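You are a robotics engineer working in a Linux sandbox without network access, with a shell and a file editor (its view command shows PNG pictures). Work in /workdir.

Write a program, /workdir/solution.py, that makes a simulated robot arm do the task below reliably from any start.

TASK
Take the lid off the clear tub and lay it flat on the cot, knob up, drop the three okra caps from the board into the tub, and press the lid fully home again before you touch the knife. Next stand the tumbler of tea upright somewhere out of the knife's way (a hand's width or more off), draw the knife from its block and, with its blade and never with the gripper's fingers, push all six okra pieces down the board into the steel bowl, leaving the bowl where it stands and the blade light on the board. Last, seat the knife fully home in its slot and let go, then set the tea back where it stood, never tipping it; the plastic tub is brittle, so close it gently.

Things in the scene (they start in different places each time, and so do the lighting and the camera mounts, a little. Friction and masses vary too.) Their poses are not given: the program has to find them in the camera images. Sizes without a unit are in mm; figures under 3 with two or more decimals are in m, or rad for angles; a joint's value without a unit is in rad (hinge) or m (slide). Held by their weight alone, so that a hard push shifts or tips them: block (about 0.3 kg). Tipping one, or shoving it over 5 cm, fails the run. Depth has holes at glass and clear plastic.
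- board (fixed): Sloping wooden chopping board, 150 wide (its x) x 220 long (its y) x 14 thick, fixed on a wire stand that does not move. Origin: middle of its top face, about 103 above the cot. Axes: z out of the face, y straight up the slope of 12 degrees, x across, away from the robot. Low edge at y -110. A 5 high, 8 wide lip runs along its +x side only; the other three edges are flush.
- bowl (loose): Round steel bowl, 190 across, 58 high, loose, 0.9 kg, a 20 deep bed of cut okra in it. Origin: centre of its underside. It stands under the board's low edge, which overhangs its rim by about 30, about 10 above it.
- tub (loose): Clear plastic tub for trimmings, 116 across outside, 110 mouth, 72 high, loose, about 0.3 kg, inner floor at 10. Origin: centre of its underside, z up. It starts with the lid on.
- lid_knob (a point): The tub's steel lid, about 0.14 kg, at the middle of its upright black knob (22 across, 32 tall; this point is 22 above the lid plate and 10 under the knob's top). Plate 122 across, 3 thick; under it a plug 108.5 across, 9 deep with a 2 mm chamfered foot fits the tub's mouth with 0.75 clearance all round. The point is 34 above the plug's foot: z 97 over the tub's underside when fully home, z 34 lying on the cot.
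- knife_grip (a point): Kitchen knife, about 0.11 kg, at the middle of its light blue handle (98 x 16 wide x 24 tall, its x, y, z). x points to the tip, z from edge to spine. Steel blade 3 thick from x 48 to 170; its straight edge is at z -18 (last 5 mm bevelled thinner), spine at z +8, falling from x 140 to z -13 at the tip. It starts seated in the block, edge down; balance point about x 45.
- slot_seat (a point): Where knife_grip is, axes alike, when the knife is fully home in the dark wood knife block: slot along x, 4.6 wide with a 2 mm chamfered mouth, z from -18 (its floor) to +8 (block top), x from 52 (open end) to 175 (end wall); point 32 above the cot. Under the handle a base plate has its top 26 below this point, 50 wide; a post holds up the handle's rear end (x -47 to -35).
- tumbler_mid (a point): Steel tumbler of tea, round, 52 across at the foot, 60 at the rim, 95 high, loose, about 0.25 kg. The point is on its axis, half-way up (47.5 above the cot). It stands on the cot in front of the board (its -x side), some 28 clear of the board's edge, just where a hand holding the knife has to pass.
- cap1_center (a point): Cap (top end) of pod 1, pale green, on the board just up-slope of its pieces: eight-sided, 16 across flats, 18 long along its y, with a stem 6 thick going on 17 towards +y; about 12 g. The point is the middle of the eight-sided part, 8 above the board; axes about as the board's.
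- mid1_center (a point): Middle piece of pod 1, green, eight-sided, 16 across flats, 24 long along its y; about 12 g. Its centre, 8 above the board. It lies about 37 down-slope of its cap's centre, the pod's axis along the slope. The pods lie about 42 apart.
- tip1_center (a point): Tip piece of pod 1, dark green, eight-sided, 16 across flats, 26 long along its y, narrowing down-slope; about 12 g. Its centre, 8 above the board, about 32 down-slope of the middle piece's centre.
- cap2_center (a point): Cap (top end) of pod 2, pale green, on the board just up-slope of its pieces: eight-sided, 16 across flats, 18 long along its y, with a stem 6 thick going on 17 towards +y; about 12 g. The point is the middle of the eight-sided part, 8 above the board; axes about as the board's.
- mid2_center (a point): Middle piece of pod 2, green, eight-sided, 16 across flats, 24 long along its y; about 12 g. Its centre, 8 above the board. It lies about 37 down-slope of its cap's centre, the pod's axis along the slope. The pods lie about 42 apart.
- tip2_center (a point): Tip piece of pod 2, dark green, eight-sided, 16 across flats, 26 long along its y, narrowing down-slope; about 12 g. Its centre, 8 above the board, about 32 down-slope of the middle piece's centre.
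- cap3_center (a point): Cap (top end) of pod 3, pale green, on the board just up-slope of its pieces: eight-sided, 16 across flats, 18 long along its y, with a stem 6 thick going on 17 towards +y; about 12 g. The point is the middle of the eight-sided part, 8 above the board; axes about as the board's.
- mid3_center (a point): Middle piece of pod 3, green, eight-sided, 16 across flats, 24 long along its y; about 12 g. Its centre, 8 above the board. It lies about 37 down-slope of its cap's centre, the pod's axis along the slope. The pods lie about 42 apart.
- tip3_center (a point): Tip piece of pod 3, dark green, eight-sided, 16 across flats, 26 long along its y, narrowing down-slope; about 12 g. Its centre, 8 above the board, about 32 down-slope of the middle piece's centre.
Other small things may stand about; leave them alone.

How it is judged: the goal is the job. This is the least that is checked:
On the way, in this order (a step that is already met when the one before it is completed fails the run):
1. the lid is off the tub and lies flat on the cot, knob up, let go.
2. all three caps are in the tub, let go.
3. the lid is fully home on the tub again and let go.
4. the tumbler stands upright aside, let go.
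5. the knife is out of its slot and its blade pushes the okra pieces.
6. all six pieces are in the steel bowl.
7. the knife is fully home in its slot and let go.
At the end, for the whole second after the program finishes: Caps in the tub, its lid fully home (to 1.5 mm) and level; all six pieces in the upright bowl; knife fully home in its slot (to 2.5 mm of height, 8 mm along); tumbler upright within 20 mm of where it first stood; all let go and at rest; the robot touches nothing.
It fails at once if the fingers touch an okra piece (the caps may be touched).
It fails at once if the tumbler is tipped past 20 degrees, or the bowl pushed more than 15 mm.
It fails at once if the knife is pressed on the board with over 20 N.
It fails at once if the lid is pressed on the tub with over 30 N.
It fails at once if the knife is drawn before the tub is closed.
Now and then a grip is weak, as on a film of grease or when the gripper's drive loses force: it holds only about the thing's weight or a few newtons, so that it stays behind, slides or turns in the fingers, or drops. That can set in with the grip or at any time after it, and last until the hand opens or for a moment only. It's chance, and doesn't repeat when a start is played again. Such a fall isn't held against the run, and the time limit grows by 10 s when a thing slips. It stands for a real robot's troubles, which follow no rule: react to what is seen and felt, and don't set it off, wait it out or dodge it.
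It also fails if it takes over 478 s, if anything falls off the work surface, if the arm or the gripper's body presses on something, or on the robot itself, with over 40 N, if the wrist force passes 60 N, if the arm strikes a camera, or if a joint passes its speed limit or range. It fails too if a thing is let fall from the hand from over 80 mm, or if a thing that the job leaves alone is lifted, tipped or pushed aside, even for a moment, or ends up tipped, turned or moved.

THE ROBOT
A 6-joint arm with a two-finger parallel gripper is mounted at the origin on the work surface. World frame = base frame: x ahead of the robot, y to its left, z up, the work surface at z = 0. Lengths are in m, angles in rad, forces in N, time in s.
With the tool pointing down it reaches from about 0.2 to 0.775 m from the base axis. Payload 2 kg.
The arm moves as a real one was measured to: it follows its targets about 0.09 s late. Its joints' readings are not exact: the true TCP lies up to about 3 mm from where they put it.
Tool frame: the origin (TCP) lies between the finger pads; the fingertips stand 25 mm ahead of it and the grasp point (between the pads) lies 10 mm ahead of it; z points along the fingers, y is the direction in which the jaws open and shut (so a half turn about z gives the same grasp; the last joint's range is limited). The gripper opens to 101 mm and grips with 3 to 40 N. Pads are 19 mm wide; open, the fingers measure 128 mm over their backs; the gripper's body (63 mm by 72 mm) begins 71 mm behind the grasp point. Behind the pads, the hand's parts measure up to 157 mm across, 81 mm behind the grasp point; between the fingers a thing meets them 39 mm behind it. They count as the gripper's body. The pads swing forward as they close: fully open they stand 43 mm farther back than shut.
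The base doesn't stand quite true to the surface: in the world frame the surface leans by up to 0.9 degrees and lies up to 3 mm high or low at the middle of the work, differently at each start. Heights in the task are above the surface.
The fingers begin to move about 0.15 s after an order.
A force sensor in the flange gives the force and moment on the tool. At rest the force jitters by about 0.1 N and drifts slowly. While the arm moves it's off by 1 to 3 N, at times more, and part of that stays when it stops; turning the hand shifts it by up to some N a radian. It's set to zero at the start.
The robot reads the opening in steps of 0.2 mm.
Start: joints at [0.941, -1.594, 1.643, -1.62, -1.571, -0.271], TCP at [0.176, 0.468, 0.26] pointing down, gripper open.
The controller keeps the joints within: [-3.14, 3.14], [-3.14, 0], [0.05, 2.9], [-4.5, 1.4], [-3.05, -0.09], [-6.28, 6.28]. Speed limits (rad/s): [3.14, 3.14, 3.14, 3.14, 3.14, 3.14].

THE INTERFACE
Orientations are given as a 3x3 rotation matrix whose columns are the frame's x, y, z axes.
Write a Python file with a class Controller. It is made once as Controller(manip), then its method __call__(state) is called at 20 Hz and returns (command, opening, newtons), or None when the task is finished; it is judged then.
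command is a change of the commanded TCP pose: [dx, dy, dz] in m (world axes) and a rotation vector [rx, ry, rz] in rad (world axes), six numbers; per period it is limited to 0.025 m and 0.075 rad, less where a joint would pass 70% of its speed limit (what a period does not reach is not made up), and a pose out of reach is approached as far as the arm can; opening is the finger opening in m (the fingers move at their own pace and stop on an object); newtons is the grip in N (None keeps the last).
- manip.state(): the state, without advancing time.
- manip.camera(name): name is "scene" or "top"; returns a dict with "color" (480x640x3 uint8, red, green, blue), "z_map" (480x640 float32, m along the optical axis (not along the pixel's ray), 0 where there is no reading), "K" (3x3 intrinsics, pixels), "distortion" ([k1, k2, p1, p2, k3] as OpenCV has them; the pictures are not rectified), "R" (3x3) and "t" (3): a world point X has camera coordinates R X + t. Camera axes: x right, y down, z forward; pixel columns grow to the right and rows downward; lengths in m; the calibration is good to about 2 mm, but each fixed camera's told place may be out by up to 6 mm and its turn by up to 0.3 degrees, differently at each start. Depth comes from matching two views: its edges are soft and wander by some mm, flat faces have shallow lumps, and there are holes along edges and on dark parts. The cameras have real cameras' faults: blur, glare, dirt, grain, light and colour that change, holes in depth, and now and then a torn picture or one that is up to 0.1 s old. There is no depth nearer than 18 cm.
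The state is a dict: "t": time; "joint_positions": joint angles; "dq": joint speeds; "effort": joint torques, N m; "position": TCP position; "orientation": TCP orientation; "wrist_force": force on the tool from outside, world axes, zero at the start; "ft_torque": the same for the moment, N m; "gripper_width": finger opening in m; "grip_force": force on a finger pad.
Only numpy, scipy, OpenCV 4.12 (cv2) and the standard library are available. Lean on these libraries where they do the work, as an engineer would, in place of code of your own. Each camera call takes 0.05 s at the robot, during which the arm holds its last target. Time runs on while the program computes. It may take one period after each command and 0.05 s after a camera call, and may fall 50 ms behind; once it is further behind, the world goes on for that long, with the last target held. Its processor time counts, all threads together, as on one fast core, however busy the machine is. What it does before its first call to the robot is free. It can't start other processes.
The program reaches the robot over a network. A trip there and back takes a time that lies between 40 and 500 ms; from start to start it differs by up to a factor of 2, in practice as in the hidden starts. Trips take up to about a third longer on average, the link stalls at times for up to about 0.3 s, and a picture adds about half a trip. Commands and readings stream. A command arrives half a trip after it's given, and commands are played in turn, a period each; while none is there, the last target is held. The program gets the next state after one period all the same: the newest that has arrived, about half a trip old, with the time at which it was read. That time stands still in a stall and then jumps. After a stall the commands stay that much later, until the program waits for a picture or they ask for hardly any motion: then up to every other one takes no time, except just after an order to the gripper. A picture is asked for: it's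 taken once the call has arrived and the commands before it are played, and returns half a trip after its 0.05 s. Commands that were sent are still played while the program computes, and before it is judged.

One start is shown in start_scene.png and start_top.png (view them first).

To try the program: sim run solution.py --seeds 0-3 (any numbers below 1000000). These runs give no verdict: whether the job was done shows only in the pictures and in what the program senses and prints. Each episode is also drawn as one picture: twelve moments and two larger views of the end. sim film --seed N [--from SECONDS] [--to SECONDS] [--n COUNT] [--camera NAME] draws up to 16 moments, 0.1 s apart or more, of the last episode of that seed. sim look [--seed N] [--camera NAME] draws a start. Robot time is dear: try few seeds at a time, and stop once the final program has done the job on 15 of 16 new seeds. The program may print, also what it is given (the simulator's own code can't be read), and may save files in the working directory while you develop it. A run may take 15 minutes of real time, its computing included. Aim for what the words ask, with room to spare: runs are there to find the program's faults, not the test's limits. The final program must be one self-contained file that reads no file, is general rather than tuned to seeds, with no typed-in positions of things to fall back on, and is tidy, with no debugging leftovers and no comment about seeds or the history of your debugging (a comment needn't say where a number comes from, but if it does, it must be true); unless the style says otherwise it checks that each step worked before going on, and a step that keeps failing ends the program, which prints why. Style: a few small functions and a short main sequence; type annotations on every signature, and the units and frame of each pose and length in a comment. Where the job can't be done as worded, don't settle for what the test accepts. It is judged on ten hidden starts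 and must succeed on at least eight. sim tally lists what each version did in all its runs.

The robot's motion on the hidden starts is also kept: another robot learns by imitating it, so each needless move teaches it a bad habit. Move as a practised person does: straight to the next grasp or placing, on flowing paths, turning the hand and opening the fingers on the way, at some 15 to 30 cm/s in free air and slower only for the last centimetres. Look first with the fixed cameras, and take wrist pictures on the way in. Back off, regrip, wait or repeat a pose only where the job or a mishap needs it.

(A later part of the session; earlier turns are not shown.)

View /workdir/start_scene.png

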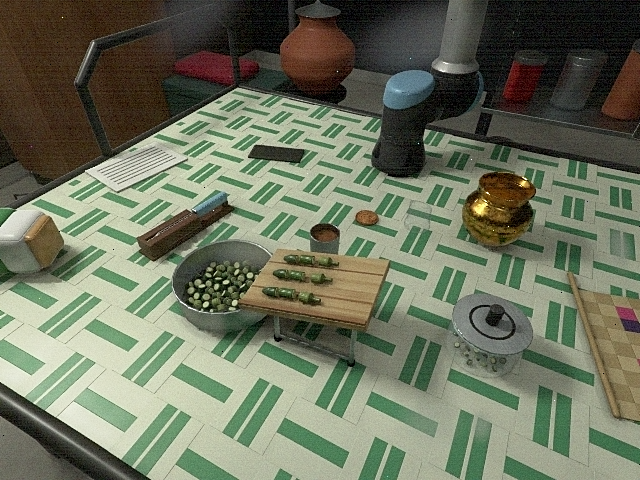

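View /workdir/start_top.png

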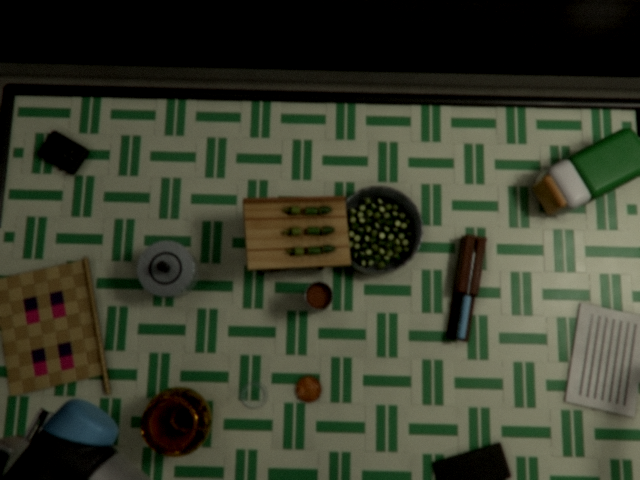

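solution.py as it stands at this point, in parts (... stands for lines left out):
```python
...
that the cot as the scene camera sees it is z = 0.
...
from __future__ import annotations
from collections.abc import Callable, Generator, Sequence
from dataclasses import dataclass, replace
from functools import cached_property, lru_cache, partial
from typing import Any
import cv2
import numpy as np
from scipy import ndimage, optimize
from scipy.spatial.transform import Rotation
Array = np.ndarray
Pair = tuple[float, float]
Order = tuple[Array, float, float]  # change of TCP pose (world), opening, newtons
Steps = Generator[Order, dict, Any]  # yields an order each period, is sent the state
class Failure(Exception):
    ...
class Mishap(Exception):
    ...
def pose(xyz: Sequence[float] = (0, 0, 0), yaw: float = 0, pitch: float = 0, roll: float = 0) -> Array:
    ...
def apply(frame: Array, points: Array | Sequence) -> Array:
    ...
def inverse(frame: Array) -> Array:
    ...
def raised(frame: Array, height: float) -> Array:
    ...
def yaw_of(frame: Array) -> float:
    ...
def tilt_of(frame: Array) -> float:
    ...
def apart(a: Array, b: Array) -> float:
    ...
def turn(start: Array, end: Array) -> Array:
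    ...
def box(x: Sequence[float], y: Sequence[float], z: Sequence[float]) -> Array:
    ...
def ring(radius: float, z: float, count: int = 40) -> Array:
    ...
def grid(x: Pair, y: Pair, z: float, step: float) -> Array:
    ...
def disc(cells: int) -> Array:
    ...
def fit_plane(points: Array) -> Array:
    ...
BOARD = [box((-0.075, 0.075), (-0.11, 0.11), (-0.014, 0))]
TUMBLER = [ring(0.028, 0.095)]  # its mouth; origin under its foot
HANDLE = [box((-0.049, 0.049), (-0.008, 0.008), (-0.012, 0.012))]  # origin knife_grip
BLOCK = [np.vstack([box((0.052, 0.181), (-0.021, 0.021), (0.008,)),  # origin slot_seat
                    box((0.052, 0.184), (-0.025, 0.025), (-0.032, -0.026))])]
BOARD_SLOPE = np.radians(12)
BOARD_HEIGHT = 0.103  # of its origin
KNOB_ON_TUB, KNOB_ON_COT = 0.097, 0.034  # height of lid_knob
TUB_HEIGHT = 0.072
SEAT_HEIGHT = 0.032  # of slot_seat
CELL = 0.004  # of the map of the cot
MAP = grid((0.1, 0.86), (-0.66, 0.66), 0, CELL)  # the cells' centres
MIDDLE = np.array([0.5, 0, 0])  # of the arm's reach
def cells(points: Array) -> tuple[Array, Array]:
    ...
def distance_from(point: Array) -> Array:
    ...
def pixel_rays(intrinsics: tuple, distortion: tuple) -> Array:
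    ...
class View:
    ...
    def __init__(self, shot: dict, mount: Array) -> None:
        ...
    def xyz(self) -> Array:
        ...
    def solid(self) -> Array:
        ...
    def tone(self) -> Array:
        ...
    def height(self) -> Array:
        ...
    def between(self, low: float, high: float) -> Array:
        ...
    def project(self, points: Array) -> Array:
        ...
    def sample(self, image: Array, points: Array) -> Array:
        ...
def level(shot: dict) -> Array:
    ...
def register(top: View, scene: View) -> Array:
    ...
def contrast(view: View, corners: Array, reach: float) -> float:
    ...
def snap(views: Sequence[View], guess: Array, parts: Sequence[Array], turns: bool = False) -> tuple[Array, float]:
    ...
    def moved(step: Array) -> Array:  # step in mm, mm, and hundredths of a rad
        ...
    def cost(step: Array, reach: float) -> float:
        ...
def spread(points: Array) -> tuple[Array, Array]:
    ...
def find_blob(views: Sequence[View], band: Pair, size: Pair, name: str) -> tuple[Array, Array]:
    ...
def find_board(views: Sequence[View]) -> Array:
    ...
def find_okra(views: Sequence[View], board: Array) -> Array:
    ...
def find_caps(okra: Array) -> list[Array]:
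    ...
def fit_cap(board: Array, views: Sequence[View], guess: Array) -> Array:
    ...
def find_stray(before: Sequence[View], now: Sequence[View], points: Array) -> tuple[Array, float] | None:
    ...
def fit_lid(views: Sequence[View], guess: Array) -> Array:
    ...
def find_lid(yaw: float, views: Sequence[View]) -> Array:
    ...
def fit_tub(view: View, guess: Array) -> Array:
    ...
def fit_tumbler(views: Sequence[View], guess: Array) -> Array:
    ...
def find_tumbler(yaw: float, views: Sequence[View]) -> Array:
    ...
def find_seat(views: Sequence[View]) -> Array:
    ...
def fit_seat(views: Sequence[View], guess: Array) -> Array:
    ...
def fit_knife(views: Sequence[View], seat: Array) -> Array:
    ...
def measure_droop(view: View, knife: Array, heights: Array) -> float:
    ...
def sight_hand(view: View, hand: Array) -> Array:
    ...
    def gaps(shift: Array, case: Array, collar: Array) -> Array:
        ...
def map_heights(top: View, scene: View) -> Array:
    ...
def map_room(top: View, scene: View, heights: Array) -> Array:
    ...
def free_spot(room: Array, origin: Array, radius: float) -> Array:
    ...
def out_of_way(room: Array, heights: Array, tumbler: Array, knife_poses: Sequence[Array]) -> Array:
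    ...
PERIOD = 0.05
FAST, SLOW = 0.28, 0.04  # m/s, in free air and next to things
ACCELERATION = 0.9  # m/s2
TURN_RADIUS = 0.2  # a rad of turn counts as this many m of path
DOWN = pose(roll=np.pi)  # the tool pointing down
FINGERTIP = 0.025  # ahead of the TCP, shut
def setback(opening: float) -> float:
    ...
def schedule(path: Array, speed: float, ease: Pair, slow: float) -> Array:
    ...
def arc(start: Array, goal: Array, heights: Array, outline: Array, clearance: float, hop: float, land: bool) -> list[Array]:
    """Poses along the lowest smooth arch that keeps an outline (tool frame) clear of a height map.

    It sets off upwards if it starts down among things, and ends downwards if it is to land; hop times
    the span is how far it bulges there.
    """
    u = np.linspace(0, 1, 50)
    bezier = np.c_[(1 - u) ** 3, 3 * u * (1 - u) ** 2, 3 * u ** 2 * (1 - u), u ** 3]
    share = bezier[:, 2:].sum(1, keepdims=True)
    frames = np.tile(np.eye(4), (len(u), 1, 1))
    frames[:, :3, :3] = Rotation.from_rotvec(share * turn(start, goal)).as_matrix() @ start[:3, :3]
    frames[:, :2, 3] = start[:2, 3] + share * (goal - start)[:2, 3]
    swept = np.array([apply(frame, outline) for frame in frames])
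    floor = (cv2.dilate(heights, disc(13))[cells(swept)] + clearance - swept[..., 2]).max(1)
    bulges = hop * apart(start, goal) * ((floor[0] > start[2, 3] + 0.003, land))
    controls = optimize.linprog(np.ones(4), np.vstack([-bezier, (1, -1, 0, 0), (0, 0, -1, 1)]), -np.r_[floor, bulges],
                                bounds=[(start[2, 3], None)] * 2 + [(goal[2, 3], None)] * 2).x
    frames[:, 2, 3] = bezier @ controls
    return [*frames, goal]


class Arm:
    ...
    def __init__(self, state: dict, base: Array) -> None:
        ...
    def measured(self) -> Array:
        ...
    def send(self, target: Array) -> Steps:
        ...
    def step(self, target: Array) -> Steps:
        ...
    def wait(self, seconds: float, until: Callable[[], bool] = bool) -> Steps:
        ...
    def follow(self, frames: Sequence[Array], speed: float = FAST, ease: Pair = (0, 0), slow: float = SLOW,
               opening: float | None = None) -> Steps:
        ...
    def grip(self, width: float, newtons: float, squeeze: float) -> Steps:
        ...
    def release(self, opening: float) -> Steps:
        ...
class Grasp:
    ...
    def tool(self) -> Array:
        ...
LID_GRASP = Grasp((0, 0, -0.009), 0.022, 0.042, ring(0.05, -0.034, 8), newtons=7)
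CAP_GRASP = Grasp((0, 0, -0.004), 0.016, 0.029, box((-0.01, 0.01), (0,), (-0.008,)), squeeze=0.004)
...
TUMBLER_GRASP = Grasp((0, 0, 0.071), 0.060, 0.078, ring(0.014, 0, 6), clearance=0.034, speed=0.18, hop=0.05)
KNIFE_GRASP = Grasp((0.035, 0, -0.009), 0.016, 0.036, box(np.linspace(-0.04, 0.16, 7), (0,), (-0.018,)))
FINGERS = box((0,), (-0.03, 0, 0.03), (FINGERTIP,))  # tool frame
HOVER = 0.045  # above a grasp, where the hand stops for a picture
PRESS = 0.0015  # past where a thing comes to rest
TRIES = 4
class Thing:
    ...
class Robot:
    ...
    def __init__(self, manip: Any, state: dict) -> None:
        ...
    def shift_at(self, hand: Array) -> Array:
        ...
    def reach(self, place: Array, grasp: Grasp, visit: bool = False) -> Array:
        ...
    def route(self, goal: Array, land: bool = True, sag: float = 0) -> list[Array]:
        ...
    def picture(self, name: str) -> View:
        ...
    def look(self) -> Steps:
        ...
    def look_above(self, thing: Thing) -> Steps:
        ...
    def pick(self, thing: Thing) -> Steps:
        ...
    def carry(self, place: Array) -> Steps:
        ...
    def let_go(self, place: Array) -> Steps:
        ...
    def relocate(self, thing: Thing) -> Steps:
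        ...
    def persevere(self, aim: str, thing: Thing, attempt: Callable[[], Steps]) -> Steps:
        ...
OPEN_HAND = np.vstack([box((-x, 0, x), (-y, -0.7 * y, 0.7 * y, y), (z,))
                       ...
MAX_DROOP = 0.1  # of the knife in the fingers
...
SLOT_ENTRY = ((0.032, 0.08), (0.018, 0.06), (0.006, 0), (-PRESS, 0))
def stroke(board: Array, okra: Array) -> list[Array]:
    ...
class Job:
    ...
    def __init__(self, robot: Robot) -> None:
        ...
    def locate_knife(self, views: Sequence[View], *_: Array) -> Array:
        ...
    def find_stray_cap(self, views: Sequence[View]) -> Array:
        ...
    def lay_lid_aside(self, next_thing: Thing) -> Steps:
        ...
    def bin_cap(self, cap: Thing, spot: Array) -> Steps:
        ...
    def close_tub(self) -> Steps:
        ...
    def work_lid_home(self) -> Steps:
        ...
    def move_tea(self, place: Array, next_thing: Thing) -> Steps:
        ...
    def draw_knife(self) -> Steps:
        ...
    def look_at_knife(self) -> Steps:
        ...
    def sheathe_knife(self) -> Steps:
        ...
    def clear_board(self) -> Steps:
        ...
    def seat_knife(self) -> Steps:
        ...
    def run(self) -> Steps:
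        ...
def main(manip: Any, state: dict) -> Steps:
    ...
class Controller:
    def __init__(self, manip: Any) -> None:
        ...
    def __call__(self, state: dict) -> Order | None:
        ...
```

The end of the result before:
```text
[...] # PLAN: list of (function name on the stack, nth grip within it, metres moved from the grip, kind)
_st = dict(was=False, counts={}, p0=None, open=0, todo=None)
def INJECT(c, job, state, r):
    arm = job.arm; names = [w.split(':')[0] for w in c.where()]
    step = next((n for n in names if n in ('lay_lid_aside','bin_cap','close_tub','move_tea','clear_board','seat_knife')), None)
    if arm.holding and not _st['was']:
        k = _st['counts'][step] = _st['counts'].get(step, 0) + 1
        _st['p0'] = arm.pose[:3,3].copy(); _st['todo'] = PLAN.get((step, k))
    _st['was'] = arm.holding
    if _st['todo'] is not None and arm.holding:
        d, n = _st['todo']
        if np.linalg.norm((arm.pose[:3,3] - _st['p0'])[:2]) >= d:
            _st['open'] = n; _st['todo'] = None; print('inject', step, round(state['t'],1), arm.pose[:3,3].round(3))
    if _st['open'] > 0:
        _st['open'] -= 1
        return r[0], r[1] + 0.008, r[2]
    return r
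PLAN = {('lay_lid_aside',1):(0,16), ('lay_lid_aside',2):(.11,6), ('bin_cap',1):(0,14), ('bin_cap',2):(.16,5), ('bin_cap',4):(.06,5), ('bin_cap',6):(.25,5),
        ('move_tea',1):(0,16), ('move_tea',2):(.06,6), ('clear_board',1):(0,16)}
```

```bash
cd /workdir && sed -i 's/bulges = hop \* apart(start, goal) \* ((floor\[0\] > start\[2, 3\] + 0.003, land))/bulges = hop * apart(start, goal) * np.array([floor[0] > start[2, 3] + 0.003, land])/' solution.py && grep -n "bulges =" solution.py; cat dev/t8.py; ls dev data; sim tally
```

```text
560:    bulges = hop * apart(start, goal) * np.array([floor[0] > start[2, 3] + 0.003, land])
import sys;sys.path.insert(0,'/workdir')
from solution import *
from util import load,cm
import time
np.set_printoptions(precision=1,suppress=True,linewidth=200)
class M:
    def __init__(s,d,k): s.d=d;s.k=k
    def camera(s,n): return s.d[n][s.k]
tiles=[]
for i in range(12):
    d=load(i)
    for k in range(3):
        t0=time.process_time()
        try: j=Job(Robot(M(d,k),d['state']))
        except (Mishap,Failure) as e: print(i,k,e);continue
        f=lambda T:np.r_[T[:2,3]*1e3,np.degrees(yaw_of(T))]
        print(i,f(j.tub)[:2],f(j.seat),np.array([apply(inverse(j.board),c.pose[:3,3])[:2] for c in j.caps]).ravel()*1e3,f(j.lid_rest)[:2],f(j.tea_aside)[:2],round(time.process_time()-t0,2))
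    v=j.robot.first_views[0];im=v.shot['color'][...,::-1].copy();im=np.clip(im*(120/im.mean()),0,255).astype(np.uint8)
    for P,c in((apply(j.lid_rest,ring(.061,-.034)),(0,0,255)),(apply(j.tea_aside,ring(.03,0)),(255,0,0))): cv2.polylines(im,[v.project(P).astype(np.int32)],True,c,2)
    tiles.append(im[100:])
cv2.imwrite('../pics/v.png',np.vstack([np.hstack(tiles[i:i+3]) for i in(0,3,6,9)]))
data:
cap0.pkl
cap1.pkl
cap10.pkl
cap11.pkl
cap2.pkl
cap3.pkl
cap4.pkl
cap5.pkl
cap6.pkl
cap7.pkl
cap8.pkl
cap9.pkl
e2_5008.pkl
e2_5432.pkl
e2_5448.pkl
exp0.pkl
out1.txt
run_0549.pkl
run_1741.pkl
run_1777.pkl
run_3009.pkl
run_3672.pkl
run_4066.pkl
run_4705.pkl
run_7181.pkl
run_7526.pkl
run_9786.pkl

dev:
built.py
cap.py
exp1.py
exp2.py
exp2_tail.py
go.sh
grips.py
hook.py
inj.py
injA.py
per.py
plot.py
seg.py
sheet.py
shots.py
t1.py
t2.py
t3.py
t4.py
t5.py
t6.py
t7.py
t8.py
t9.py
util.py
v1.py
v2.py
v3.py
v4.py
v5.py
v6.py
v_nominal.py
version 1, dev/cap.py: 12 runs, on seeds 0-11; peak wrist force 0 N, highest fall 0 mm, largest shift of a thing to be left alone 0 mm
version 2, dev/exp1.py: 1 runs, on seeds 2; peak wrist force 1 N, highest fall 0 mm, largest shift of a thing to be left alone 0 mm
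version 3, dev/exp2.py: 3 runs, on seeds 0-2; peak wrist force 52 N, highest fall 0 mm, largest shift of a thing to be left alone 0 mm
version 4, dev/built.py: 2 runs, on seeds 0-1; peak wrist force 22 N, highest fall 29 mm, largest shift of a thing to be left alone 1 mm
version 5, dev/built.py: 8 runs, on seeds 2-9; peak wrist force 16 N, highest fall 30 mm, largest shift of a thing to be left alone 1 mm
version 6, dev/built.py: 2 runs, on seeds 0-1; peak wrist force 67 N, highest fall 118 mm, largest shift of a thing to be left alone 0 mm
version 7, dev/built.py: 2 runs, on seeds 0-1; peak wrist force 0 N, highest fall 0 mm, largest shift of a thing to be left alone 0 mm
The program as it stands hasn't run.
```

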